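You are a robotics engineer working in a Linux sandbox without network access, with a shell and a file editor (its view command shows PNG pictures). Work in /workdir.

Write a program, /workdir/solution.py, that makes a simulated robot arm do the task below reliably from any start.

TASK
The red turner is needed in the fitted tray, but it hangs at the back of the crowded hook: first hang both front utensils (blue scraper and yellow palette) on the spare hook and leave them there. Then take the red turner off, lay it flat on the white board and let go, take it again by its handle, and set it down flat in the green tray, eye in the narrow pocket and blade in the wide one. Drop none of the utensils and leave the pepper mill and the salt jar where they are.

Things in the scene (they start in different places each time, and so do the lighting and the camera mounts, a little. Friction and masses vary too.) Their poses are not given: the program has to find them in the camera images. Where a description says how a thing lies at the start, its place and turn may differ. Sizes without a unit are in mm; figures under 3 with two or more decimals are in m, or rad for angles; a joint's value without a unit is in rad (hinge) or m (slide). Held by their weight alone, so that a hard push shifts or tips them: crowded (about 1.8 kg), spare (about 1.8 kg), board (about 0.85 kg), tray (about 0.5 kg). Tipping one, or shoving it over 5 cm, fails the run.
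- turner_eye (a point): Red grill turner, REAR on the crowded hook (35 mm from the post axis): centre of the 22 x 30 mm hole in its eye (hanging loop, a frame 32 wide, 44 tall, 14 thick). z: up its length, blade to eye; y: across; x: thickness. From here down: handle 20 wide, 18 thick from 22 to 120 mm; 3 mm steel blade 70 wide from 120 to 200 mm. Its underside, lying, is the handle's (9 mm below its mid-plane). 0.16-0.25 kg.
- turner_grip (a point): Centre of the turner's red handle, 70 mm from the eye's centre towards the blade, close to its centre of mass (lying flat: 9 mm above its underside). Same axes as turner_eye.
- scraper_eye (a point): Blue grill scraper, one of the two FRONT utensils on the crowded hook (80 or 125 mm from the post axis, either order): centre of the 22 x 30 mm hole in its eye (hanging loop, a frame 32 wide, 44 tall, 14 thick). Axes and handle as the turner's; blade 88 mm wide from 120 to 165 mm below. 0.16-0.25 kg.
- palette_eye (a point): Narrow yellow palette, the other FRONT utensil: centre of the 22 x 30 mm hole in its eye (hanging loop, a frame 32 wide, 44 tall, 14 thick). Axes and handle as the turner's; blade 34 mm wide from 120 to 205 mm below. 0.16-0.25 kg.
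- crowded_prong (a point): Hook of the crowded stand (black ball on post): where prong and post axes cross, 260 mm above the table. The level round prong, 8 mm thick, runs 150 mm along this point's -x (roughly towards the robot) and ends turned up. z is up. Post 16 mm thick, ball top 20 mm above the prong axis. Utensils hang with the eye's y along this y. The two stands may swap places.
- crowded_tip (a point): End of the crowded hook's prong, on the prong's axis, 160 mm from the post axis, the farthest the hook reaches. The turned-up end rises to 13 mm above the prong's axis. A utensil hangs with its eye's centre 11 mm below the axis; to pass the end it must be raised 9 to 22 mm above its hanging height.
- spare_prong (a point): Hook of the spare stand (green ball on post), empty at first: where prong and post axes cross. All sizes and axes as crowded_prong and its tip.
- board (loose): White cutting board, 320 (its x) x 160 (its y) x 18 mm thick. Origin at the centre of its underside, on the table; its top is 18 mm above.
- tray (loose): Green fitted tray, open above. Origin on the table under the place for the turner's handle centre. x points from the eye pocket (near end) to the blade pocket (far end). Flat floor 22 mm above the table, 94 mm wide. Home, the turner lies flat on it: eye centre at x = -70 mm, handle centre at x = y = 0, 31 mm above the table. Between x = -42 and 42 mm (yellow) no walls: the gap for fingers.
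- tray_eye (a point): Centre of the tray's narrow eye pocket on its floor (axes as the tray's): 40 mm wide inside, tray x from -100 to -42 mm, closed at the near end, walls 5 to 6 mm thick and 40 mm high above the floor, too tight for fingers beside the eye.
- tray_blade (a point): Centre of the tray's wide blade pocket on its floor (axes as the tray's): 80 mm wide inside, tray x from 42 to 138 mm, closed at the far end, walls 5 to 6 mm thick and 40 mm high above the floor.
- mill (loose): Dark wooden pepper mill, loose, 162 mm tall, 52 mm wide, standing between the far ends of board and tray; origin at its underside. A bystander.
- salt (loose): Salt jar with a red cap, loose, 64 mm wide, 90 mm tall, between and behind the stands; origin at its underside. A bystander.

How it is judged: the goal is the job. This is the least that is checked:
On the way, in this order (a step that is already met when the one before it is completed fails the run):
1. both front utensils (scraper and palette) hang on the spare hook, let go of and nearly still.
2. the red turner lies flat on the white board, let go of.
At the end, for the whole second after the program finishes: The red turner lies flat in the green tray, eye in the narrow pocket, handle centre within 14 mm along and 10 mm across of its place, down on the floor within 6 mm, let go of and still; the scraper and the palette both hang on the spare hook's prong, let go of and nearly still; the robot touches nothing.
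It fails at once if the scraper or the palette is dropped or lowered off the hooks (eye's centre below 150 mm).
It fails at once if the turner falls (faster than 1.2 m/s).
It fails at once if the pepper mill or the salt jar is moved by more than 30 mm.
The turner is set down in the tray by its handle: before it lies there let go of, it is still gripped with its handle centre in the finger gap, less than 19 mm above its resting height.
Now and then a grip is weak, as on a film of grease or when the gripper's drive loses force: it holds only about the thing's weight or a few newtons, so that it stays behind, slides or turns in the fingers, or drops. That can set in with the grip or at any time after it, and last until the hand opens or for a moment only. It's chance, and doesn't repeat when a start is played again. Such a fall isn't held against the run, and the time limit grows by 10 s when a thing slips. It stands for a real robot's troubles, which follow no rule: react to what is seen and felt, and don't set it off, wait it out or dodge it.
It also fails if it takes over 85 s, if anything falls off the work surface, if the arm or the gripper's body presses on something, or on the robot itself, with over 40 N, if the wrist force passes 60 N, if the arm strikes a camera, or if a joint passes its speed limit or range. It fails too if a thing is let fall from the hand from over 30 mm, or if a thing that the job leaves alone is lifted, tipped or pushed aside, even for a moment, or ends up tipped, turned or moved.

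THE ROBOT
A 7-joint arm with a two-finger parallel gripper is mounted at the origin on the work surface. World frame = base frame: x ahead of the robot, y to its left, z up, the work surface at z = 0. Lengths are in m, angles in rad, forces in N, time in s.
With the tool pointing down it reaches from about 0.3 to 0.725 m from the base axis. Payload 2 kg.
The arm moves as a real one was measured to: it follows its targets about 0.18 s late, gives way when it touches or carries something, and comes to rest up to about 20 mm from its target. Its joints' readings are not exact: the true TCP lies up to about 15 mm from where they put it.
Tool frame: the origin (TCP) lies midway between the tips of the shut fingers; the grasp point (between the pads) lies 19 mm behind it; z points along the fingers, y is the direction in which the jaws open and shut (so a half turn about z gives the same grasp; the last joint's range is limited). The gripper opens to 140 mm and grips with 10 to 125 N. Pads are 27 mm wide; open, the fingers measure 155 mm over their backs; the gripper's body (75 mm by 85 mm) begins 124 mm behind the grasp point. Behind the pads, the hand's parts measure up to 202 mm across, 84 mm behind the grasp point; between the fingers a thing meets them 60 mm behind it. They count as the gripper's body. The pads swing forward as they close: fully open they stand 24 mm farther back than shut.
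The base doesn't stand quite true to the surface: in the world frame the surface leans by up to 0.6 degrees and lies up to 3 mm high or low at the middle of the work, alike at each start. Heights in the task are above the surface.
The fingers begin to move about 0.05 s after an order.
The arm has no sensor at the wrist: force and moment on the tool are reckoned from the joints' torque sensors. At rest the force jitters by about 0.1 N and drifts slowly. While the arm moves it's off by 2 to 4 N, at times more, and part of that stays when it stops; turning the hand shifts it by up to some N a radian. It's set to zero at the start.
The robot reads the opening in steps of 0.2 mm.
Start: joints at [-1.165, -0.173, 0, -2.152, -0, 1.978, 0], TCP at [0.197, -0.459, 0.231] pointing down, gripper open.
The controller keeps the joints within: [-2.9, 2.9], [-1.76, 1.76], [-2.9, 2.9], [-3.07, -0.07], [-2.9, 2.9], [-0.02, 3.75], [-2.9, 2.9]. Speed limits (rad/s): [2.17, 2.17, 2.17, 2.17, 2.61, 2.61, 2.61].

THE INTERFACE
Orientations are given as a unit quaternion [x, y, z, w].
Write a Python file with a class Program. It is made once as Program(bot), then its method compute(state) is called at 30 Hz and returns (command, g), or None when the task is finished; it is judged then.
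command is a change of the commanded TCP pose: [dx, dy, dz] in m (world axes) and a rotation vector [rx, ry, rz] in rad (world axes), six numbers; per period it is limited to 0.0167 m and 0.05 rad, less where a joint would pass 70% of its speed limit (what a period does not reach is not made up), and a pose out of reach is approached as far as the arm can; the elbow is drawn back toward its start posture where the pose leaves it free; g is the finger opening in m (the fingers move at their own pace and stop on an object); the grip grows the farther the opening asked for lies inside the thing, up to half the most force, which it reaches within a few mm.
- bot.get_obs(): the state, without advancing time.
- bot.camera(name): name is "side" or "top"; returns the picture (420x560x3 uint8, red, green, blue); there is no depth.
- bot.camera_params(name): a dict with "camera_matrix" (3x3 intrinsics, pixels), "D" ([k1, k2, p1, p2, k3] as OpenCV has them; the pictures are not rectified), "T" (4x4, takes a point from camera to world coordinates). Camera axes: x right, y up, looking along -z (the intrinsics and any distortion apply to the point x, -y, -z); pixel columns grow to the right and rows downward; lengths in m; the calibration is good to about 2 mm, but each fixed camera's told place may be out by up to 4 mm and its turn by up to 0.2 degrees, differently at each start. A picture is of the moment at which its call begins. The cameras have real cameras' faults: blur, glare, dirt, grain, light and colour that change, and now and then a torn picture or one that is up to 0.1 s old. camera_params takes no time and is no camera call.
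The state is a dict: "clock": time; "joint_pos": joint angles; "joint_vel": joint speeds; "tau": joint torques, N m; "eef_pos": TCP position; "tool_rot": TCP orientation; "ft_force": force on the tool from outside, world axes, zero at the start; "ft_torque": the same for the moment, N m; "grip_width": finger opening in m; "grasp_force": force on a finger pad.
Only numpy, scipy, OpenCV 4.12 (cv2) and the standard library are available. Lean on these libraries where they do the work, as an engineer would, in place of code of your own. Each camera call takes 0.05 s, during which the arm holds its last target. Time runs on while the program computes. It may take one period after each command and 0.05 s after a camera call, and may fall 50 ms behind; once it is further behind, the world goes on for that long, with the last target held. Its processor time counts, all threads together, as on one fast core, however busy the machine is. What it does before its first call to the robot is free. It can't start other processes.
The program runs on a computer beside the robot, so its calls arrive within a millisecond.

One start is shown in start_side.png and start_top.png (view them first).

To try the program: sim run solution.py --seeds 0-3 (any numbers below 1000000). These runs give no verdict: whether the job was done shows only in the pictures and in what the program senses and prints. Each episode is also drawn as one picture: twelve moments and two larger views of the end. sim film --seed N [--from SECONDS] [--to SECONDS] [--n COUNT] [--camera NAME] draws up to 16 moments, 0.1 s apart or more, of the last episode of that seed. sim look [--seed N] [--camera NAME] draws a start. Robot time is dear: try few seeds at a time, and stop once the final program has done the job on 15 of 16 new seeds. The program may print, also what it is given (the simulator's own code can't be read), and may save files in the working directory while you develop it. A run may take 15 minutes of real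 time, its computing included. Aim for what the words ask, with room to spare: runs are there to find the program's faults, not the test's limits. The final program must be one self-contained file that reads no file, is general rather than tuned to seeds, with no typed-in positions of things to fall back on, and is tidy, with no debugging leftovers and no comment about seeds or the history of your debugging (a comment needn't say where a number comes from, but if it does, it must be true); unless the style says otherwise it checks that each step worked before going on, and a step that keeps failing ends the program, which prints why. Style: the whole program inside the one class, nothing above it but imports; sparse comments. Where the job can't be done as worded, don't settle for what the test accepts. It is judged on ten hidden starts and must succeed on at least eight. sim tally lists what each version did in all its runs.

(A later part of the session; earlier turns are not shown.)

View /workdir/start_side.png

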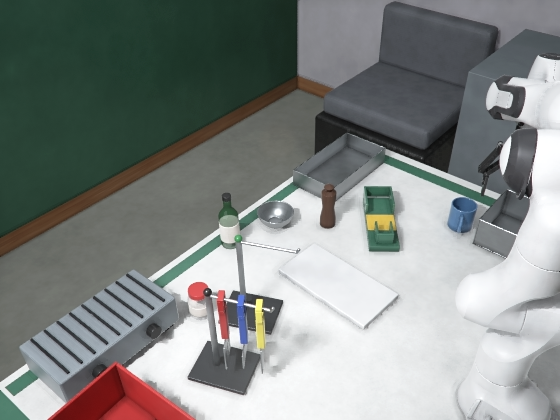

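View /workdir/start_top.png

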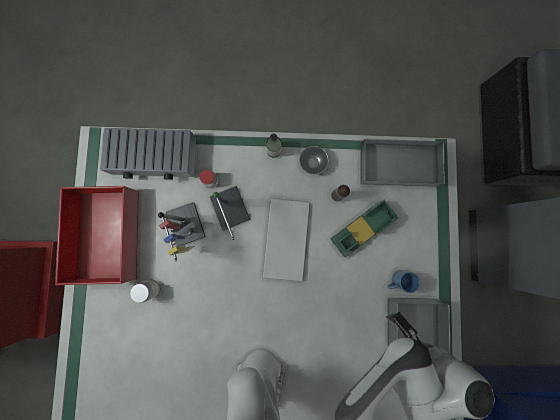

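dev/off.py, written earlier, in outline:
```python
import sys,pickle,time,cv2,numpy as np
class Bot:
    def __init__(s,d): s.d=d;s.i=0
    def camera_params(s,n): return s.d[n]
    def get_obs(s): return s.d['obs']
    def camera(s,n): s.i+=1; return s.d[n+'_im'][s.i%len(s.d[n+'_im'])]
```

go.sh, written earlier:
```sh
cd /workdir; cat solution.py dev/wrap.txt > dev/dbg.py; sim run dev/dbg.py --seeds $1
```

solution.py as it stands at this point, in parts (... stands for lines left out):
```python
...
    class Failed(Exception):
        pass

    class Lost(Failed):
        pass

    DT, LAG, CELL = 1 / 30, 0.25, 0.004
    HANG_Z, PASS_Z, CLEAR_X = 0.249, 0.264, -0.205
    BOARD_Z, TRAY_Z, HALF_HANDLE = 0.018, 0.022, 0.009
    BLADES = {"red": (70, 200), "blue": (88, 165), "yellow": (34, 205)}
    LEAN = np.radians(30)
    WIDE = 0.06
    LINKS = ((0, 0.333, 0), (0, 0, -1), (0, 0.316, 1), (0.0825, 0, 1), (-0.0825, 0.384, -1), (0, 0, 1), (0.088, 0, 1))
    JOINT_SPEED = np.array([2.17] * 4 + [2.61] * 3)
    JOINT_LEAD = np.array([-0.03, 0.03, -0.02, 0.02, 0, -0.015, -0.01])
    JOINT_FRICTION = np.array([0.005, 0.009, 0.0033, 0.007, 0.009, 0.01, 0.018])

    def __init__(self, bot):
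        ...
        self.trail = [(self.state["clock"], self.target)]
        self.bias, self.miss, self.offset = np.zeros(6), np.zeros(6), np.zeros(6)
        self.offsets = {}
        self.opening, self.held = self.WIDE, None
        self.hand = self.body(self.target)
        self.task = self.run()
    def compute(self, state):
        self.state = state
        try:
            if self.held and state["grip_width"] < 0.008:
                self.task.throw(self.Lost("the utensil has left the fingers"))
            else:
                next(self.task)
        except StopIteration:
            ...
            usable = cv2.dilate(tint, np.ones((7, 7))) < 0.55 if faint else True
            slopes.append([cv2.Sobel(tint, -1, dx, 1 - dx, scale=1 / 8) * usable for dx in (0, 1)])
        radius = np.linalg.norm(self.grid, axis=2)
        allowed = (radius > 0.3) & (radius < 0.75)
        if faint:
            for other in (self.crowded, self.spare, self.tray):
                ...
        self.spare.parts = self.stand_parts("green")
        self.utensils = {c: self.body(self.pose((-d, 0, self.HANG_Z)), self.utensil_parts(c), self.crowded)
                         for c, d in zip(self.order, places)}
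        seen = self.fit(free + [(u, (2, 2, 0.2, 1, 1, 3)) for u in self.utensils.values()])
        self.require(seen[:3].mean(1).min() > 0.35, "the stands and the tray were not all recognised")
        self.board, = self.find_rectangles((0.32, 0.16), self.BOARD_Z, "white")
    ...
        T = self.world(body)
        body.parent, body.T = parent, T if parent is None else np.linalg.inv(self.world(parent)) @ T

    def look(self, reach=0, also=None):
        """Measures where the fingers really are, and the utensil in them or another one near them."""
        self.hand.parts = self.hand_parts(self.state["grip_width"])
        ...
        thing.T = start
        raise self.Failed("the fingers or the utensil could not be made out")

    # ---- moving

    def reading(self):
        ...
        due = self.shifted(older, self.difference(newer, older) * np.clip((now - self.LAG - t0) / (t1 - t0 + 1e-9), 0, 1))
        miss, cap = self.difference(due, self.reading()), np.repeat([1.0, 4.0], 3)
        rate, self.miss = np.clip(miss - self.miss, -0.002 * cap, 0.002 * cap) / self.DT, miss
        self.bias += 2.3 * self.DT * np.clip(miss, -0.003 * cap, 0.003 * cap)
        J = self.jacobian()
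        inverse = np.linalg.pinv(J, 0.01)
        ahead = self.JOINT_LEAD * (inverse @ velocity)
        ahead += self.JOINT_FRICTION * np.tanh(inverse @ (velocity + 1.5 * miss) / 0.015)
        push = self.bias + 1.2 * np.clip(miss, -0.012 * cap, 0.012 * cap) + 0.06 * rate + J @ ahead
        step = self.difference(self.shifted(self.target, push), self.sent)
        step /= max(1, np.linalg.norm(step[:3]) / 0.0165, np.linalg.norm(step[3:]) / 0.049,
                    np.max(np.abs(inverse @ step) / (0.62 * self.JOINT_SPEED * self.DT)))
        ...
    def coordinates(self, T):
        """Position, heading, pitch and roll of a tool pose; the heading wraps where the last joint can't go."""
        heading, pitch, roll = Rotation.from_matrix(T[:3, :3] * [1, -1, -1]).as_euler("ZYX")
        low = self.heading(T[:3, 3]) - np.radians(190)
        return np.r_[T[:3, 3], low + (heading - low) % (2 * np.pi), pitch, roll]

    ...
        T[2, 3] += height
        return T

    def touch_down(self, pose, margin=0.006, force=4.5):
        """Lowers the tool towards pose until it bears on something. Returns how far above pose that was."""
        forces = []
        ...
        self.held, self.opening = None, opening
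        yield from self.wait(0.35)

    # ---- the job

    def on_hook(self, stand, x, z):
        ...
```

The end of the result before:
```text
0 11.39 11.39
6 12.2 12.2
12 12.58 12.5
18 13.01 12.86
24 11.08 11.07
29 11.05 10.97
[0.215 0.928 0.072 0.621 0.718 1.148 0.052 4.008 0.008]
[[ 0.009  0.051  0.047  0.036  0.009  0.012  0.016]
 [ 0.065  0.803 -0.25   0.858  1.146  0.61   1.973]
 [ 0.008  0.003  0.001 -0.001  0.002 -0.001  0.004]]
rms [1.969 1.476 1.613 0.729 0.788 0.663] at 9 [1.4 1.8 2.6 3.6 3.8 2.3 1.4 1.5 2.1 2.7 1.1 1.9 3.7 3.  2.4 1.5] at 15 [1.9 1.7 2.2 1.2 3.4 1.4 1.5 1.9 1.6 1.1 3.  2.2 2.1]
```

```bash
cd /workdir; cat > dev/mill.py <<'E'
from off import *
from solution import Program
for k in range(12):
    d=pickle.load(open(f'data/s{k}.pkl','rb'));P=Program(Bot(d));P.survey()
    sc=0
    for z in (.02,.06,.1,.14):
        for c in P.cams:
            v=P.plan_view(c,z);sc=sc+cv2.GaussianBlur(np.clip((v[...,0]-v[...,1])/(v.sum(2)+.1),0,.2)*(v.max(2)<.6),(0,0),3)
    sc[:,160:]=0;m=P.grid[np.unravel_index(sc.argmax(),sc.shape)]
    I=np.linalg.inv
    near=min((P.crowded,P.spare),key=lambda s:s.T[1,3]);far=P.spare if near is P.crowded else P.crowded
    tip=lambda s:P.apply(s.T,(-.16,0,0))
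    print(k,'board',P.board[:2,3],round(np.degrees(P.heading(P.board[:,0]))),'mill in board',P.apply(I(P.board),m)[:2]*1e3,'in tray',P.apply(I(P.tray.T),m)[:2]*1e3,'tip in board',P.apply(I(P.board),tip(near))[:2]*1e3,'tips rel',P.apply(I(near.T),tip(far))[:2]*1e3,P.apply(I(far.T),tip(near))[:2]*1e3,'r',np.linalg.norm([tip(near),tip(far),P.tray.T[:3,3]],axis=1))
E
python3 dev/mill.py
```

```text
0 board [ 0.49 -0.16] 0 mill in board [ 224. -120.] in tray [ 21.25 222.04] tip in board [ 33.88 182.36] tips rel [-155.4   225.77] [-200.68 -222.12] r [0.53 0.49 0.67]
1 board [ 0.57 -0.13] 9 mill in board [ 112.   -187.83] in tray [-11.19 135.43] tip in board [ -9.31 149.42] tips rel [-94.47 264.94] [-263.34 -252.61] r [0.54 0.55 0.71]
2 board [ 0.58 -0.11] -3 mill in board [ 158.06 -187.99] in tray [ -7.53 211.26] tip in board [-38.88 169.51] tips rel [-185.71  243.49] [ -95.53 -236.21] r [0.56 0.48 0.69]
3 board [ 0.54 -0.1 ] 6 mill in board [ 166.7 -250.8] in tray [ 19.79 180.77] tip in board [ 25.34 170.55] tips rel [-222.11  249.92] [-140.49 -256.78] r [0.55 0.48 0.69]
4 board [ 0.59 -0.12] 3 mill in board [  68.15 -151.77] in tray [-29.07 180.24] tip in board [-30.86 158.56] tips rel [-229.69  301.83] [-140.71 -309.17] r [0.55 0.48 0.69]
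5 board [ 0.57 -0.13] 0 mill in board [ 176. -164.] in tray [ 61.31 235.5 ] tip in board [ -1.61 144.12] tips rel [-161.63  291.13] [-144.05 -290.7 ] r [0.57 0.51 0.64]
6 board [ 0.47 -0.11] 3 mill in board [ 280.5  -226.99] in tray [ 39.13 194.93] tip in board [ 49.01 136.77] tips rel [-67.91 240.76] [-220.85 -250.49] r [0.51 0.53 0.69]
7 board [ 0.55 -0.16] -9 mill in board [ 176.41 -142.15] in tray [ 29.71 226.49] tip in board [-15.3  187.58] tips rel [-134.58  285.6 ] [-142.41 -286.19] r [0.56 0.49 0.68]
8 board [ 0.61 -0.06] 3 mill in board [  72.58 -220.1 ] in tray [ 14.81 195.22] tip in board [-43.9 135.9] tips rel [-172.31  245.24] [-154.28 -245.48] r [0.56 0.51 0.67]
9 board [ 0.54 -0.1 ] -9 mill in board [ 171.44 -187.49] in tray [ 48.49 124.6 ] tip in board [-21.16 117.15] tips rel [-107.59  248.4 ] [-139.95 -253.07] r [0.54 0.5  0.66]
10 board [ 0.52 -0.09] 0 mill in board [ 208. -212.] in tray [ 24.16 193.78] tip in board [ 40.56 127.82] tips rel [-128.33  256.03] [-208.   -253.48] r [0.56 0.52 0.67]
11 board [ 0.51 -0.17] -3 mill in board [253.99 121.46] in tray [-80.56 418.5 ] tip in board [ 37.15 178.2 ] tips rel [-188.65  316.18] [-196.38 -315.38] r [0.55 0.56 0.66]
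```

```bash
cd /workdir; python3 - <<'E'
s=open('solution.py').read()
def rep(a,b,n=1):
    global s
    assert s.count(a)>=1,a
    s=s.replace(a,b)
def between(a,b,new):
    global s
    i=s.index(a);j=s.index(b,i) if b else len(s);s=s[:i]+new+s[j:]
rep("1 / 30, 0.25, 0.004","1 / 30, 0.22, 0.004")
rep("[-0.03, 0.03, -0.02, 0.02, 0, -0.015, -0.01]","[0, 0.045, 0.035, 0.033, 0.01, 0.005, 0.015]")
rep("[0.005, 0.009, 0.0033, 0.007, 0.009, 0.01, 0.018]","[0.002, 0.008, 0, 0.008, 0.01, 0.007, 0.019]")
rep("2.3 * self.DT * np.clip(miss, -0.003 * cap, 0.003 * cap)","1.5 * self.DT * np.clip(miss, -0.006 * cap, 0.006 * cap)")
rep("(velocity + 1.5 * miss) / 0.015","(velocity + 2.5 * miss) / 0.04")
rep("1.2 * np.clip(miss, -0.012 * cap, 0.012 * cap) + 0.06 * rate + J @ ahead\n","0.8 * np.clip(miss, -0.012 * cap, 0.012 * cap) + 0.07 * rate + J @ ahead\n        push[2] += self.SAG * (self.held is not None)\n")
rep("    WIDE = 0.06\n","    WIDE, SAG = 0.06, 0.007\n")
rep("np.radians(190)","np.pi")
rep("self.opening, self.held = self.WIDE, None","self.opening, self.held, self.grasp, self.gripped = self.WIDE, None, None, 0.0\n        self.laid = False")
rep('''            if self.held and state["grip_width"] < 0.008:
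                self.task.throw(self.Lost("the utensil has left the fingers"))
''','''            if self.held and state["grip_width"] < self.gripped - 0.006:
                self.let_go()
                self.task.throw(self.Failed("the utensil has left the fingers"))
''')
rep('''    class Lost(Failed):
        pass

''','')
rep("(radius > 0.3) & (radius < 0.75)","(radius > 0.25) & (radius < 0.76)")
between("    def look(self","    # ---- moving",'''    def look(self, thing, reach=(0, 0), depth=3, end_on=False):
        """Measures where the fingers really are, and the utensil in or near them. reach: how far to search for
        the fingers, across and along them; depth: how unsure their height is (mm). Seen end on, a held utensil
        can only be checked for having turned."""
        self.hand.parts = self.hand_parts(self.state["grip_width"])
        reading, start, held = self.reading(), thing.T, thing is self.held
        if held:
            spread = (0.5, 0.1, 0.5, 0.1, 2, 0.1) if end_on else (2, 0.1, 2, 0.1, 3, 0.1)
        else:
            spread = (2, 2, 0.3, 1, 1, 2) if thing.parent else (0.3, 3, 3, 3, 0.3, 0.3)
        for attempt in range(3):
            self.snap(1 if attempt == 0 else 3)
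            self.hand.T, thing.T = self.shifted(reading, self.offset * [1, 1, 1, 0, 0, 0]), start
            across, along = (reach[0], 3), (reach[1], 3)
            if any(reach):
                self.search(self.hand, self.moves(across, across, along, None, None, None), self.scenery(self.hand))
            if held:
                for slide, turn in ((24, 84), (12, 12))[attempt == 0:]:
                    slide *= not end_on
                    moves = self.moves((slide / 2, 3), None, (slide, 3), None, (turn, 2 + turn // 40), None)
                    self.search(thing, moves, self.scenery(thing), np.linalg.inv(thing.T)[:3, 3])
            elif not thing.parent:
                self.search(thing, self.moves(None, (12, 3), (12, 3), (9, 3), None, None), self.scenery(thing), (0, 0, -0.07))
            free = [(self.hand, (3, 3, depth, 0.6, 0.6, 0.6)), (thing, spread)]
            seen = self.fit(free, self.scenery(self.hand, thing), (3, 2, 2))
            if seen[1].max() > 0.5 and (held or seen[0].max() > 0.45):
                self.offset = self.difference(self.hand.T, reading)
                return
        thing.T = start
        raise self.Failed("the fingers or the utensil could not be made out")

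    def slipped(self, slide=0.005, turn=0.1):
        """Whether the held utensil was last seen to sit differently than when it was gripped."""
        change = self.difference(np.linalg.inv(self.held.T), self.grasp)
        return np.linalg.norm(change[:3]) > slide or np.linalg.norm(change[3:]) > turn

    def find_on_hook(self, utensil, stand):
        """Looks for the utensil along the prong and says whether it hangs there."""
        trial = self.body(self.pose((-0.088, 0, self.HANG_Z)), utensil.parts, stand)
        self.hand.T, self.hand.parts = self.true_pose(), self.hand_parts(self.state["grip_width"])
        others = self.scenery(utensil)
        self.search(trial, self.moves((70, 2), None, None, None, (12, 3), None), others)
        if self.fit([(trial, (3, 2, 0.5, 2, 3, 3))], others, (3, 2)).max() < 0.45:
            return False
        utensil.T, utensil.parent = trial.T, stand
        return True

    def find_lying(self, utensil):
        T, = self.find_rectangles((0.142, 0.024), 0.025, utensil.colour)
        self.hand.T, self.hand.parts = self.true_pose(), self.hand_parts(self.state["grip_width"])
        others, trials = self.scenery(utensil), []
        for heading in self.heading(T[:3, 0]) + np.array([0, np.pi]):
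            trial = self.body(self.lying(self.raised(T, 0.03)[:3, 3], heading) @ self.pose((0, 0, 0.049)), utensil.parts)
            self.search(trial, self.moves((48, 4), (30, 3), (30, 3), None, None, None), others)
            self.search(trial, self.moves((8, 4), (6, 3), (6, 3), (9, 3), (24, 4), None), others, (0, 0, -0.049))
            seen = self.fit([(trial, (10, 10, 10, 5, 5, 3))], others).mean()
            spots = self.apply(trial.T, [(0, 0, -0.098), (0, 0, 0)])
            top = self.cams[1]
            handle, hole = self.tint(self.sample(top.image, self.project(top, spots)[None]), utensil.colour)[0]
            trials.append((seen + handle - hole, seen, trial.T))
        _, seen, T = max(trials, key=lambda t: t[0])
        self.require(seen > 0.35, f"the {utensil.colour} utensil is nowhere to be seen")
        utensil.T, utensil.parent = T, None

''')
rep('''        seen = self.fit(free + [''','''        for colour, utensil in self.utensils.items():
            utensil.colour = colour
        seen = self.fit(free + [''')
between("    def touch_down","    # ---- the job",'''    def halt(self):
        self.target, self.miss = self.reading(), np.zeros(6)
        self.trail = [(self.state["clock"], self.target)]

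    def touch_down(self, pose, margin=0.006, force=4.5):
        """Lowers the tool towards pose until it bears on something. Returns how far above pose that was, or None."""
        forces = []

        def touched():
            forces.append(self.state["ft_force"][2])
            return len(forces) > 5 and np.mean(forces[-2:]) - np.percentile(forces[-30:], 35) > force

        path = self.raised(pose, margin), self.raised(pose, -margin - 0.014)
        if not (yield from self.move(*path, speed=(0.07, 0.022), until=touched)):
            return None
        self.halt()
        return self.true_pose()[2, 3] - pose[2, 3]

    def grip(self, utensil, width):
        self.opening = 0.0
        for _ in range(30):
            before = self.state["grip_width"]
            yield
            if before < width + 0.01 and abs(self.state["grip_width"] - before) < 0.0001:
                break
        yield from self.wait(0.1)
        self.gripped = self.state["grip_width"]
        self.require(abs(self.gripped - width) < 0.004, "the fingers did not close on the utensil")
        self.hand.T = self.true_pose()
        self.attach(utensil, self.hand)
        # The pads centre the utensil and square it up.
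        axis = utensil.T[:3, 1]
        square = Rotation.align_vectors([0, np.sign(axis[1]), 0], axis)[0]
        utensil.T[:3, :3], utensil.T[1, 3] = square.as_matrix() @ utensil.T[:3, :3], 0
        self.held, self.grasp = utensil, np.linalg.inv(utensil.T)

    def let_go(self, onto=None, opening=WIDE):
        self.hand.T = self.true_pose()
        self.attach(self.held, onto)
        self.held, self.opening = None, opening

    def release(self, onto=None, opening=WIDE):
        self.let_go(onto, opening)
        yield from self.wait(0.3)

''')
between("    # ---- the job",None,'''    def line_up(self, pose, thing, within, reach=(0, 0), **view):
        """Looks and corrects until the tool is at pose(), which may depend on what was seen."""
        for _ in range(4):
            self.look(thing, reach, **view)
            miss, reach = self.difference(pose(), self.hand.T), (0, 0)
            if np.linalg.norm(miss[:3]) < within and np.linalg.norm(miss[3:]) < 0.04:
                return
            yield from self.go(pose(), speed=0.08, within=within / 2)
        raise self.Failed("the hand would not line up")

    # ---- the hooks

    def on_hook(self, stand, x, z=HANG_Z):
        return stand.T @ self.pose((x, 0, z))

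    def eye_grasp(self, shallow):
        """Tool pose in the utensil's frame. A shallow grasp lets the utensil lie flat while it is held."""
        return self.tool((0.0 if shallow else 0.006, 0, -0.017), 0, -self.LEAN)

    def before(self, stand):
        return self.on_hook(stand, self.CLEAR_X) @ self.eye_grasp(False)

    def at_hook(self, stand):
        x, y, z = self.apply(np.linalg.inv(stand.T), self.true_pose()[:3, 3])
        return -0.23 < x < 0 and abs(y) < 0.03 and z > 0.2

    def lower_onto(self, stand, x):
        height = yield from self.touch_down(self.carrying(self.on_hook(stand, x)), 0.005, 3.5)
        self.require(height is not None and abs(height) < 0.008, "the hook does not bear the utensil")
        yield from self.release(stand)

    def unhook(self, utensil):
        stand = utensil.parent

        def at_eye():
            return self.on_hook(stand, utensil.T[0, 3]) @ self.eye_grasp(utensil.colour == "red")

        def at(x):
            return self.carrying(self.on_hook(stand, x, self.PASS_Z))

        if "crowded" not in self.offsets:
            yield from self.go(self.before(stand), within=0.006)
            self.look(utensil, (24, 24))
        self.offset = self.offsets.get("crowded", self.offset)
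        yield from self.go(self.before(stand), at_eye(), speed=(0.3, 0.15))
        for _ in range(3):
            yield from self.line_up(at_eye, utensil, 0.003)
            self.offsets["crowded"], x = self.offset, utensil.T[0, 3]
            yield from self.grip(utensil, 0.032)
            yield from self.go(at(x), at(-0.13), speed=(0.06, 0.12), within=0.003)
            self.look(utensil)
            if not self.slipped():
                yield from self.move(at(-0.137), at(self.CLEAR_X), speed=(0.04, 0.09))
                return
            yield from self.lower_onto(stand, self.apply(np.linalg.inv(stand.T), self.world(utensil)[:3, 3])[0])
            yield from self.go(at_eye(), speed=0.08)
        raise self.Failed("the utensil keeps slipping")

    def hang(self, utensil, x):
        stand = self.spare

        def at(x):
            return self.carrying(self.on_hook(stand, x, self.PASS_Z))

        self.offset = self.offsets.get("spare", self.offset)
        yield from self.go(at(self.CLEAR_X), at(-0.195), within=0.003)
        yield from self.line_up(lambda: at(-0.195), utensil, 0.004, (0, 0) if "spare" in self.offsets else (9, 9))
        self.offsets["spare"] = self.offset
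        yield from self.move(at(-0.185), at(-0.14), at(x), speed=(0.04, 0.08, 0.12))
        yield from self.lower_onto(stand, x)
        yield from self.move(self.before(stand), speed=0.2)
        self.snap()
        self.require(self.find_on_hook(utensil, stand), "the utensil is not seen on the spare hook")

    # ---- the board and the tray

    def lying(self, xyz, heading, tilt=0.0):
        """Pose of a utensil with its eye at xyz and its blade towards heading, tilted blade down."""
        return self.pose(xyz, "ZY", (heading + np.pi, np.pi / 2 - tilt))

    def board_place(self, tilt=0.0):
        """Aslant on the board, where the arm can bring a flat-lying hand. Tilted, it pivots on its blade's end."""
        heading = self.heading(self.board[:3, 0])
        heading += np.clip(np.radians(27) - heading, np.radians(18), np.radians(32))
        along = np.array([np.cos(heading), np.sin(heading), 0])
        end = self.apply(self.board, (0, -0.008 - 0.025 * tilt, self.BOARD_Z + self.HALF_HANDLE)) + 0.11 * along
        return self.lying(end + 0.2 * (np.sin(tilt) * np.array([0, 0, 1]) - np.cos(tilt) * along), heading, tilt)

    def tray_place(self):
        return self.tray.T @ self.lying((-0.07, 0, self.TRAY_Z + self.HALF_HANDLE), 0)

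    def on_board(self, utensil):
        ends = self.apply(np.linalg.inv(self.board) @ utensil.T, [(0, 0, 0), (0, 0, -0.12)])
        return np.all(np.abs(ends - [0, 0, self.BOARD_Z + self.HALF_HANDLE]) < [0.15, 0.07, 0.006])

    def swing(self):
        """Tool poses that turn a utensil, held by its eye, from upright to flat with its blade low over the board."""
        over = self.tool(self.apply(self.board, (-0.09, -0.01, 0.27)), np.radians(-30), -self.LEAN / 2)
        return [over] + [self.raised(self.board_place(np.radians(tilt)) @ self.grasp, height)
                         for tilt, height in ((55, 0.045), (30, 0.035), (1, 0.025))]

    def put_on_board(self, utensil):
        """Sets the held utensil down from just above its place. If it has turned, the board turns it back."""
        self.look(utensil, (9, 9))
        place = self.board_place(np.radians(1))
        pose, turned = self.carrying(place), self.slipped(1, 0.1)
        if turned:
            pose[:3, :3] = (place @ self.grasp)[:3, :3]
        height = yield from self.touch_down(pose, force=12 if turned else 4.5)
        self.require(height is not None and abs(height) < 0.012, "the utensil did not come down on the board")
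        yield from self.release()
        utensil.T = self.lying((*utensil.T[:2, 3], place[2, 3] - 0.0035), self.heading(-utensil.T[:3, 2]))

    def lay_down(self, utensil):
        yield from self.go(*self.swing(), within=0.004)
        yield from self.put_on_board(utensil)

    def raise_by_eye(self, utensil):
        """Takes a utensil from its place on the board by the eye and brings it upright."""
        def at_eye(height):
            return self.raised(utensil.T @ self.eye_grasp(True), height)

        yield from self.go(self.raised(self.true_pose(), 0.06), at_eye(0.08), at_eye(0.03), within=0.004)
        self.look(utensil, (12, 12))
        height = yield from self.touch_down(at_eye(0.003))
        self.require(height is not None and abs(height) < 0.01, "the fingers did not reach down beside the eye")
        self.offset[2] -= height
        yield from self.go(at_eye(0.005), speed=0.05)
        yield from self.grip(utensil, 0.032)
        yield from self.move(*self.swing()[::-1])
        yield from self.move(self.carrying(self.on_hook(self.near, self.CLEAR_X, self.PASS_Z)))

    def handle_grasp(self, utensil, lean, flip, height):
        """Tool pose with the open fingertips this high above the utensil's underside."""
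        along = -utensil.T[:3, 2]
        spot = self.apply(utensil.T, (0, 0, -0.07))
        spot[2] += height - self.HALF_HANDLE + 0.0135 * abs(np.sin(lean)) - self.pad_setback(self.WIDE) * np.cos(lean)
        return self.tool(spot, self.heading(along), lean - np.arcsin(along[2])) @ self.pose(angles=np.pi * flip)

    def clearance(self, pose):
        """Room between the hand's axis and the hooks with what hangs on them."""
        spots = [self.apply(stand.T, [(x, 0, z) for x in np.linspace(-0.16, 0, 9) for z in (0.26, 0.26 * (1 + x / 0.16))
                                      if x == 0 or z == 0.26]) for stand in (self.crowded, self.spare)]
        spots += [self.apply(self.world(u), list(itertools.product([0], (-0.03, 0.03), np.linspace(-0.2, 0, 6))))
                  for u in self.utensils.values() if u.parent]
        local = self.apply(np.linalg.inv(pose), np.vstack(spots))
        return np.min(np.linalg.norm(local[:, :2], axis=1) - np.interp(-local[:, 2], (0, 0.1, 0.25), (0.035, 0.06, 0.06)))

    def take_by_handle(self, utensil):
        along, spot = -utensil.T[:3, 2], self.apply(utensil.T, (0, 0, -0.07))
        flip = np.cos(self.heading(along) - self.heading(spot)) < -0.7
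        lean = max(np.radians([0, -15, 15, -30, 30]),
                   key=lambda a: min(0.03, self.clearance(self.handle_grasp(utensil, a, flip, 0))))

        def at(height):
            return self.handle_grasp(utensil, lean, flip, height)

        self.require(self.clearance(at(0)) > 0, "the utensil lies too close to the hooks")
        here, path = self.true_pose(), [at(0.02) @ self.pose((0, 0, -0.05)), at(0.02)]
        if here[2, 3] > 0.2:
            path.insert(0, self.pulled_in(path[0], 0.4, 0.15))
        yield from self.go(self.raised(here, 0.06 * (here[2, 3] < 0.2)), *path, within=0.005)
        height = yield from self.touch_down(at(0), 0.008)
        if height is not None:
            self.require(abs(height) < 0.014, "the fingers did not reach down beside the handle")
            self.offset[2] -= height
        yield from self.go(at(0.005), speed=0.05, within=0.0025)
        yield from self.line_up(lambda: at(0.005), utensil, 0.006, (12, 0), depth=3 if height is None else 0.5)
        yield from self.grip(utensil, 0.02)
        return lean == 0 and not flip

    def pulled_in(self, T, radius, height):
        T = T.copy()
        T[:2, 3] *= min(1, radius / np.linalg.norm(T[:2, 3]))
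        T[2, 3] = height
        return T

    def carry_to_board(self, utensil):
        """Brings a utensil held by its handle to its place on the board, by way of the free ground near the robot."""
        here, above = self.true_pose(), self.raised(self.carrying(self.board_place()), 0.025)
        lifted = self.raised(here, 0.025 if self.clearance(here) < 0.1 else 0.08)
        path = [lifted]
        if np.linalg.norm(here[:2, 3] - above[:2, 3]) > 0.05 or self.difference(here, above)[3:] @ self.difference(here, above)[3:] > 0.1:
            path += [self.pulled_in(lifted, 0.38, lifted[2, 3]), self.pulled_in(lifted, 0.38, 0.11), self.pulled_in(above, 0.38, 0.11)]
        yield from self.go(*path, above, within=0.004)
        yield from self.put_on_board(utensil)

    def set_in_tray(self, utensil):
        def at(height):
            return self.raised(self.carrying(self.tray_place()), height)

        here = self.true_pose()
        if np.linalg.norm(here[:2, 3] - self.tray.T[:2, 3]) > 0.06:
            yield from self.go(self.raised(here, 0.025), speed=0.1, within=0.004)
            self.look(utensil, depth=1)
            self.require(not self.slipped(), "the turner has slipped in the fingers")
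            # Pulled in, the blade passes short of the pepper mill.
            lifted = self.pulled_in(self.tool(here[:3, 3], self.heading(here[:3, 3])), 0.48, 0.11)
            yield from self.go(lifted, self.pulled_in(at(0), 0.5, 0.11), at(0.075), at(0.055), within=0.003)
        for attempt in range(3):
            if attempt or here[2, 3] > 0.045 and np.linalg.norm(here[:2, 3] - self.tray.T[:2, 3]) < 0.06:
                yield from self.go(at(0.055), speed=0.1)
            self.look(utensil, (9, 0), end_on=True)
            self.require(not self.slipped(turn=0.2), "the turner has turned in the fingers")
            yield from self.go(at(0.048), speed=0.05, within=0.0012)
            yield from self.line_up(lambda: at(0.048), utensil, 0.0022, end_on=True)
            height = yield from self.touch_down(at(0), 0.008)
            if height is not None and height < 0.012:
                yield from self.release(opening=0.045)
                return
        raise self.Failed("the turner does not go down into the tray")

    # ---- the job

    def stand_back(self):
        here = self.true_pose()
        lifted = self.raised(here, 0.1 * (here[2, 3] < 0.15))
        yield from self.go(lifted, self.tool((0.3, -0.18, 0.3), np.radians(-30)), within=0.01)
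        self.snap(3)

    def recover(self, utensil):
        """Gets the hand clear and empty after a failed step, and finds out where the utensil is."""
        self.halt()
        stand = next((s for s in (self.crowded, self.spare) if self.at_hook(s)), None)
        if self.held:
            if abs(self.grasp[2, 3]) > 0.045:
                yield from self.carry_to_board(utensil)
                return
            if stand:
                x = self.apply(np.linalg.inv(stand.T) @ self.true_pose(), utensil.T[:3, 3])[0]
                yield from self.move(*[self.carrying(self.on_hook(stand, x, self.PASS_Z)) for x in (x, self.CLEAR_X)], speed=0.06)
            return
        self.opening = self.WIDE
        yield from self.wait(0.3)
        if stand:
            yield from self.go(self.before(stand), speed=0.15, within=0.005)
            self.snap(3)
            if self.find_on_hook(utensil, stand):
                return
        yield from self.stand_back()
        if not any(self.find_on_hook(utensil, s) for s in (self.crowded, self.spare)):
            self.find_lying(utensil)

    def persist(self, utensil, step, *args):
        for attempt in range(5):
            try:
                if attempt:
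                    yield from self.recover(utensil)
                return (yield from step(utensil, *args))
            except self.Failed as why:
                print(f"{utensil.colour} utensil: {why}")
        raise self.Failed(f"the {utensil.colour} utensil could not be put in its place")

    def rehang(self, utensil, x):
        if utensil.parent is None:
            yield from self.take_by_handle(utensil)
            yield from self.carry_to_board(utensil)
            yield from self.raise_by_eye(utensil)
        elif utensil.parent is self.crowded:
            yield from self.unhook(utensil)
        if self.held:
            yield from self.hang(utensil, x)

    def stow(self, turner):
        if turner.parent is self.crowded:
            yield from self.unhook(turner)
        if self.held:
            yield from self.lay_down(turner)
        while True:
            self.laid = self.laid or self.on_board(turner)
            square = yield from self.take_by_handle(turner)
            if self.laid and square:
                break
            yield from self.carry_to_board(turner)
        yield from self.set_in_tray(turner)
        yield from self.go(self.raised(self.true_pose(), 0.08), self.pulled_in(self.true_pose(), 0.55, 0.16), within=0.01)
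        self.snap(3)
        self.hand.T, self.hand.parts = self.true_pose(), self.hand_parts(self.state["grip_width"])
        turner.T = self.tray_place()
        seen = self.fit([(turner, (0.5, 5, 5, 2, 0.5, 0.5))], self.scenery(turner))
        along, across, _ = self.apply(np.linalg.inv(self.tray.T) @ turner.T, (0, 0, -0.07))
        self.require(seen.max() > 0.4 and abs(along) < 0.01 and abs(across) < 0.007, "the turner is not seen in its place")

    def run(self):
        self.survey()
        self.near = min(self.crowded, self.spare, key=lambda s: np.linalg.norm(s.T[:3, 3] - self.board[:3, 3]))
        yield from self.move(self.before(self.crowded) @ self.pose((0, 0.02, -0.03)), speed=0.42)
        for colour, x in zip(self.order, (-0.07, -0.118)):
            yield from self.persist(self.utensils[colour], self.rehang, x)
        yield from self.persist(self.utensils["red"], self.stow)
''')
open('solution.py','w').write(s)
w=open('dev/wrap.txt').read().replace("if r is None: print('end',st['clock']); s.save()","""if s.held is not None and (st['grasp_force']<50)!=getattr(s,'weak',False): s.weak=not getattr(s,'weak',False); print(f"{st['clock']:5.1f} WEAK {s.weak} {st['grasp_force']:.0f} {s.where()}")
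        if r is None: print('end',st['clock']); s.save()""").replace("any(u is x for x in getattr(s,'utensils',{}).values())","len(u.parts)==3");open('dev/wrap.txt','w').write(w)
E
bash dev/go.sh 1-3;  python3 dev/pl.py 1.2058
```

View /workdir/pics/p.png

```text
seed 1: ran (54.0 s, 0.57 s of it while the program computed)
  peaks (forces smoothed over 0.04 s; joint_speed as a share of its limit): {'wrist_N': 10.21, 'joint_speed': 0.72}
  printed:
    key 1.2058
      0.0 #0 survey<run<compute [89 94 95 82 89 96  0  0  0  0] 
      0.0 #1 survey<run<compute [95 96 95 95 90 97  0  0  0  0 92 79 96 79 82 78] 
      4.0 #2 look<unhook<rehang [85 82 94 82] off [ 0.9  0.9 -5.3] [ 0. -0. -0.] blue [-126.9    0.1  249. ] [ 8.9  0.1 -0.4]
      5.3 #3 look<line_up<unhook [82 62 82 58] off [ 1.   0.8 -5.3] [-0. -0.  0.] blue [-126.5    0.3  249. ] [ 9.4  0.3 -0.6]
      6.6 #4 look<unhook<rehang [81 62 82 70] off [ 1.8  0.9 -5.5] [-0.2 -0.1  0.2] blue [  6.9   0.  -17.3] [  -0.   -30.3 -180. ]
      9.6 #5 look<line_up<hang [78 82 86 64] off [ 0.7  4.4 -3.6] [-0.1 -0.1  0.2] blue [  6.7   0.  -15.6] [  -0.   -30.3 -180. ]
     10.4 #6 look<line_up<hang [75 80 86 67] off [ 1.4  4.3 -4.4] [-0.1 -0.   0.1] blue [  6.6   0.  -16.3] [  -0.   -30.1 -180. ]
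     13.1 touch 0.2
     14.6 #7 find_on_hook<hang<rehang [95 59]  blue [-68.7  -1.  249.1] [7.7 0.2 0.2]
     17.1 #8 look<line_up<unhook [83 57 87 70] off [ 1.4  1.2 -4.7] [-0. -0.  0.] yellow [-79.    0.2 249. ] [ 9.7 -0.1 -0.6]
     18.8 #9 look<unhook<rehang [80 62 87 60] off [ 1.8  1.5 -4.9] [-0.2 -0.1  0.2] yellow [  6.3   0.  -17.3] [  -0.   -29.9 -180. ]
     21.7 #10 look<line_up<hang [81 80 87 69] off [ 1.5  4.7 -4.9] [-0.  -0.   0.1] yellow [  5.9   0.  -17.6] [  -0.   -29.8 -180. ]
     23.9 touch 0.6
     25.1 #11 find_on_hook<hang<rehang [95 68]  yellow [-117.    -0.9  249. ] [ 5.4  0.5 -0.5]
     27.8 #12 look<line_up<unhook [82  0 73 47] off [ 1.4  1.1 -4.6] [-0. -0.  0.] red [-38.3  -1.4 249. ] [ 7.6 -0.3 -0.3]
     29.8 #13 look<unhook<stow [80 49 87 58] off [ 1.7  0.9 -4.1] [-0.3 -0.2  0.2] red [  0.9   0.  -15.6] [  -0.   -29.9 -180. ]
     36.9 #14 look<put_on_board<lay_down [88 85 88 90] off [ 5.4  0.7 -4.8] [-0.  -0.   0.2] red [  1.7   0.  -17. ] [  -0.   -29.1 -180. ]
     38.0 touch -1.1
     43.0 touch 2.2
     43.4 #15 look<line_up<take_by_handle [86  0 94  0] off [ 2.3  4.8 -7. ] [0.  0.  0.1] red [ 492.  -181.5   27. ] [-0.  0.]
     44.6 #16 look<set_in_tray<stow [81  0 94  0] off [ 3.2  4.5 -6.9] [-0.   0.1  0.1] red [  5.5   0.  -71.9] [ 0.  -0.1]
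     47.5 #17 look<set_in_tray<stow [58  0 83  0] off [-0.3 12.9 -6.9] [-0.   0.   0.2] red [  6.1   0.  -71.8] [ 0.  -5.7]
     49.0 #18 look<line_up<set_in_tray [56  0 86  0] off [-0.9 12.8 -7. ] [-0.  -0.   0.1] red [  6.9  -0.  -71.7] [ 0.  -5.1]
     50.4 touch 4.7
     52.3 #19 stow<persist<run [74 93]  red [ 567.8 -323.4   31. ] [0. 0.]
    end 52.2833
seed 2: ran (55.45 s, 0.52 s of it while the program computed)
  peaks (forces smoothed over 0.04 s; joint_speed as a share of its limit): {'wrist_N': 7.26, 'joint_speed': 0.72}
  printed:
    key 1.2272
      0.0 #0 survey<run<compute [94 89 93 95 86 86  0  0  0  0] 
      0.0 #1 survey<run<compute [94 97 96 96 87 87  0  0  0  0 93 75 94 54 95 78] 
      3.6 #2 look<unhook<rehang [91 83 94 68] off [ 4.4  4.9 -4.5] [0.1 0.  0. ] blue [-124.7    0.9  249. ] [ 7.6 -0.  -0.4]
      4.9 #3 look<line_up<unhook [78 40 86 73] off [ 4.4  5.2 -4.2] [-0. -0.  0.] blue [-124.5    1.1  249. ] [ 8.1  0.1 -0.7]
      6.3 #4 look<unhook<rehang [83  0 83 55] off [ 4.5  4.8 -4.7] [-0.  -0.   0.2] blue [  5.6  -0.  -19.3] [  -0.   -29.8 -180. ]
     10.0 #5 look<line_up<hang [77 76 56 83] off [ 4.4  2.4 -5.8] [-0.   0.   0.2] blue [  7.1   0.  -19.9] [  -0.   -29.5 -180. ]
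     10.9 #6 look<line_up<hang [85 85 62 75] off [ 4.5  2.1 -6.2] [-0.1 -0.   0.1] blue [  7.1   0.  -20.1] [  -0.   -29.9 -180. ]
     13.5 touch 1.7
     15.0 #7 find_on_hook<hang<rehang [63 59]  blue [-66.8  -1.  249. ] [ 6.5  0.  -0.3]
     17.6 #8 look<line_up<unhook [86 40 87 67] off [ 4.   5.  -3.5] [-0.  -0.   0.1] yellow [-79.    0.3 249. ] [ 7.5 -0.2 -0.8]
     19.3 #9 look<unhook<rehang [85  0 83 64] off [ 4.3  4.9 -3.9] [-0.1 -0.1  0.1] yellow [  7.    0.  -16.4] [  -0.   -30.1 -180. ]
     23.0 #10 look<line_up<hang [85 86 64 69] off [ 4.5  2.3 -6.4] [ 0.  -0.   0.2] yellow [  9.    0.  -19.8] [  -0.   -29.6 -180. ]
     23.8 #11 look<line_up<hang [83 86 60 78] off [ 4.1  1.9 -6.7] [-0.  -0.   0.2] yellow [  8.4   0.  -20.1] [  -0.   -29.8 -180. ]
     25.8 touch 1.9
     27.0 #12 find_on_hook<hang<rehang [82 79]  yellow [-115.5   -0.9  249.1] [10.3 -1.4  0.5]
     29.8 #13 look<line_up<unhook [80 25 84 67] off [ 3.5  4.6 -3.3] [ 0.   0.  -0.1] red [-33.9  -0.2 249. ] [ 9.2 -0.3 -0.6]
     31.9 #14 look<unhook<stow [80 25 84 62] off [ 4.   4.3 -4.2] [-0.2 -0.2  0.1] red [  1.    0.  -17.9] [  -0.   -29.5 -180. ]
     38.4 #15 look<put_on_board<lay_down [83 89 86 93] off [ 8.7  1.2 -5.3] [-0.   0.   0.1] red [  0.5   0.  -16.6] [  -0.  -31. -180.]
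     39.7 touch -3.2
     44.6 touch 1.7
     45.0 #16 look<line_up<take_by_handle [86  0 80  1] off [ 6.   7.4 -6.9] [0.1 0.  0. ] red [ 501.1 -155.    27. ] [-0.  0.]
     46.1 #17 look<set_in_tray<stow [82  0 92 12] off [ 6.4  6.7 -6.9] [ 0.1 -0.  -0. ] red [  5.8   0.  -71.7] [ 0. -1.]
     49.0 #18 look<set_in_tray<stow [78 16 85 18] off [ 9.   4.8 -7.3] [ 0.1  0.1 -0.1] red [  4.1   0.  -71.8] [ 0.  -0.3]
     50.3 #19 look<line_up<set_in_tray [83  2 85 19] off [ 8.2  6.1 -8. ] [ 0.  -0.  -0.1] red [  3.7   0.  -71.8] [0.  1.3]
     51.9 touch 0.0
     53.7 #20 stow<persist<run [85 91]  red [ 517.1 -347.3   30.9] [0.  0.1]
    end 53.7417
seed 3: ran (55.98 s, 0.51 s of it while the program computed)
  peaks (forces smoothed over 0.04 s; joint_speed as a share of its limit): {'wrist_N': 8.79, 'joint_speed': 0.69}
  printed:
    key 1.1915
      0.0 #0 survey<run<compute [97 80 80 82 91 93  0  0  0  0] 
      0.0 #1 survey<run<compute [97 95 91 90 91 93  0  0  0  0 92 86 44 63 91 84] 
      3.9 #2 look<unhook<rehang [92 82 94 79] off [ 1.7 -0.2 -3.9] [ 0.1 -0.   0.1] yellow [-124.6   -0.2  249. ] [ 7.3  0.3 -0.3]
      5.5 #3 look<line_up<unhook [78 56 83 73] off [ 0.9 -1.4 -4.5] [ 0.  -0.1  0. ] yellow [-124.5   -0.9  249. ] [ 8.   0.4 -0.4]
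      7.0 #4 look<unhook<rehang [78 75 83 57] off [-0.3 -0.8 -4.7] [-0.2 -0.1  0.2] yellow [  4.8   0.  -19.2] [  -0.   -30.5 -180. ]
     10.0 #5 look<line_up<hang [83 80 79 64] off [-0.1  1.  -3.1] [-0.2 -0.1  0.1] yellow [  4.7   0.  -14.3] [  -0.  -30. -180.]
     10.8 #6 look<line_up<hang [83 77 88 62] off [ 0.1  1.  -4.3] [-0.1 -0.1  0.2] yellow [  5.1   0.  -17. ] [  -0.   -29.9 -180. ]
     13.4 touch 1.4
     14.9 #7 find_on_hook<hang<rehang [91 63]  yellow [-67.4  -1.3 249.1] [ 7.1 -0.2  0.1]
     17.7 #8 look<line_up<unhook [69 67 42 56] off [ 1.1 -1.6 -5.1] [ 0. -0. -0.] blue [-78.3  -0.  249. ] [ 6.  -0.8 -0.1]
     19.3 #9 look<unhook<rehang [64 75 28 67] off [-0.  -1.4 -5.8] [-0.1 -0.1  0.1] blue [  6.5   0.  -17.4] [  -0.   -31.2 -180. ]
     22.2 #10 look<line_up<hang [80 80 43 73] off [-0.1  1.2 -4.4] [ 0.  -0.   0.1] blue [  5.9   0.  -20.3] [  -0.   -28.1 -180. ]
     22.9 #11 look<line_up<hang [72 69 39 79] off [ 0.3  1.  -4.9] [-0.1 -0.   0.1] blue [  5.5   0.  -20.2] [  -0.   -28.5 -180. ]
     24.9 touch 3.2
     26.1 #12 find_on_hook<hang<rehang [53 68]  blue [-115.3   -0.6  249. ] [ 6.3 -1.3  0.5]
     29.1 #13 look<line_up<unhook [76 62 88 71] off [ 1.2 -1.8 -5.3] [ 0. -0. -0.] red [-37.2  -0.7 249. ] [ 9.7 -0.1 -0.5]
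     31.1 #14 look<unhook<stow [67 67 82 65] off [ 0.2 -1.5 -6.2] [-0.1 -0.1  0.2] red [  0.    0.  -19.6] [  -0.   -29.8 -180. ]
     38.0 #15 look<put_on_board<lay_down [84 86 92 93] off [ 5.9 -2.6 -5.5] [-0.   0.1  0.2] red [  5.    0.  -17.1] [  -0.   -28.5 -180. ]
     39.2 touch 1.3
     44.2 touch 1.3
     44.8 #16 look<line_up<take_by_handle [85  0 89  0] off [ 2.1  1.4 -6.8] [0.  0.  0.1] red [ 460.2 -148.8   27. ] [-0.  0.]
     45.5 #17 look<line_up<take_by_handle [77  0 88  0] off [ 2.6  1.7 -6.8] [-0. -0.  0.] red [ 460.1 -149.    27. ] [-0.  0.]
     46.7 #18 look<set_in_tray<stow [79  0 94  0] off [ 2.8  1.2 -6.7] [-0.   0.1  0.1] red [  4.2   0.  -69.9] [ 0. -0.]
     49.5 #19 look<set_in_tray<stow [70 13 85  2] off [ 4.   2.4 -7.2] [ 0.  -0.   0.1] red [  4.    0.  -69.9] [ 0.  -2.2]
     50.9 #20 look<line_up<set_in_tray [72  0 89  3] off [ 4.1  2.1 -7.2] [0.1 0.  0.2] red [  3.8   0.  -69.8] [ 0.  -0.5]
     52.5 touch 0.6
     54.3 #21 stow<persist<run [83 92]  red [ 529.5 -334.2   31. ] [0.  0.1]
    end 54.3167
seed 1 drawn, picture: /workdir/pics/film_19_1.png
seed 2 drawn, picture: /workdir/pics/film_19_2.png
seed 3 drawn, picture: /workdir/pics/film_19_3.png
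3 run
0.0 move | 3.0 persist/rehang/unhook/go/move | 3.4 persist/rehang/unhook/go/settle | 4.0 persist/rehang/unhook/go/move | 5.1 persist/rehang/unhook/go/settle | 5.3 persist/rehang/unhook/grip | 5.7 persist/rehang/unhook/grip/wait | 5.8 persist/rehang/unhook/go/move | 6.2 persist/rehang/unhook/go/settle | 6.6 persist/rehang/unhook/move | 7.9 persist/rehang/hang/go/move | 9.3 persist/rehang/hang/go/settle | 9.6 persist/rehang/hang/line_up/go/move | 9.8 persist/rehang/hang/line_up/go/settle | 10.4 persist/rehang/hang/move | 12.2 persist/rehang/hang/lower_onto/touch_down/touch_down/move | 13.1 persist/rehang/hang/lower_onto/release/wait | 13.4 persist/rehang/hang/move | 14.6 persist/rehang/unhook/go/move | 16.9 persist/rehang/unhook/go/settle | 17.1 persist/rehang/unhook/grip | 17.5 persist/rehang/unhook/grip/wait | 17.6 persist/rehang/unhook/go/move | 18.6 persist/rehang/unhook/go/settle | 18.8 persist/rehang/unhook/move | 20.1 persist/rehang/hang/go/move | 21.5 persist/rehang/hang/go/settle | 21.7 persist/rehang/hang/move | 23.1 persist/rehang/hang/lower_onto/touch_down/touch_down/move | 23.9 persist/rehang/hang/lower_onto/release/wait | 24.2 persist/rehang/hang/move | 25.1 persist/stow/unhook/go/move | 27.6 persist/stow/unhook/go/settle | 27.8 persist/stow/unhook/grip | 28.1 persist/stow/unhook/grip/wait | 28.2 persist/stow/unhook/go/move | 29.6 persist/stow/unhook/go/settle | 29.8 persist/stow/unhook/move | 31.1 persist/stow/lay_down/go/move | 35.9 persist/stow/lay_down/go/settle | 36.9 persist/stow/lay_down/put_on_board/touch_down/touch_down/move | 38.0 persist/stow/lay_down/put_on_board/release/wait | 38.4 persist/stow/take_by_handle/go/move | 42.0 persist/stow/take_by_handle/go/settle | 42.1 persist/stow/take_by_handle/touch_down/touch_down/move | 43.0 persist/stow/take_by_handle/go/move | 43.3 persist/stow/take_by_handle/go/settle | 43.4 persist/stow/take_by_handle/grip | 43.8 persist/stow/take_by_handle/grip/wait | 43.9 persist/stow/set_in_tray/go/move | 44.4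 persist/stow/set_in_tray/go/settle | 44.6 persist/stow/set_in_tray/go/move | 47.1 persist/stow/set_in_tray/go/settle | 47.5 persist/stow/set_in_tray/go/move | 48.0 persist/stow/set_in_tray/go/settle | 49.0 persist/stow/set_in_tray/touch_down/touch_down/move | 50.4 persist/stow/set_in_tray/release/wait | 50.6 persist/stow/go/move | 52.0 persist/stow/go/settle | 52.3 
[-1.17 -1.12 -0.41 -2.88 -0.13  1.7  -0.89] [ 0.48  0.6   0.33 -1.48  1.68  2.72  2.22]
```

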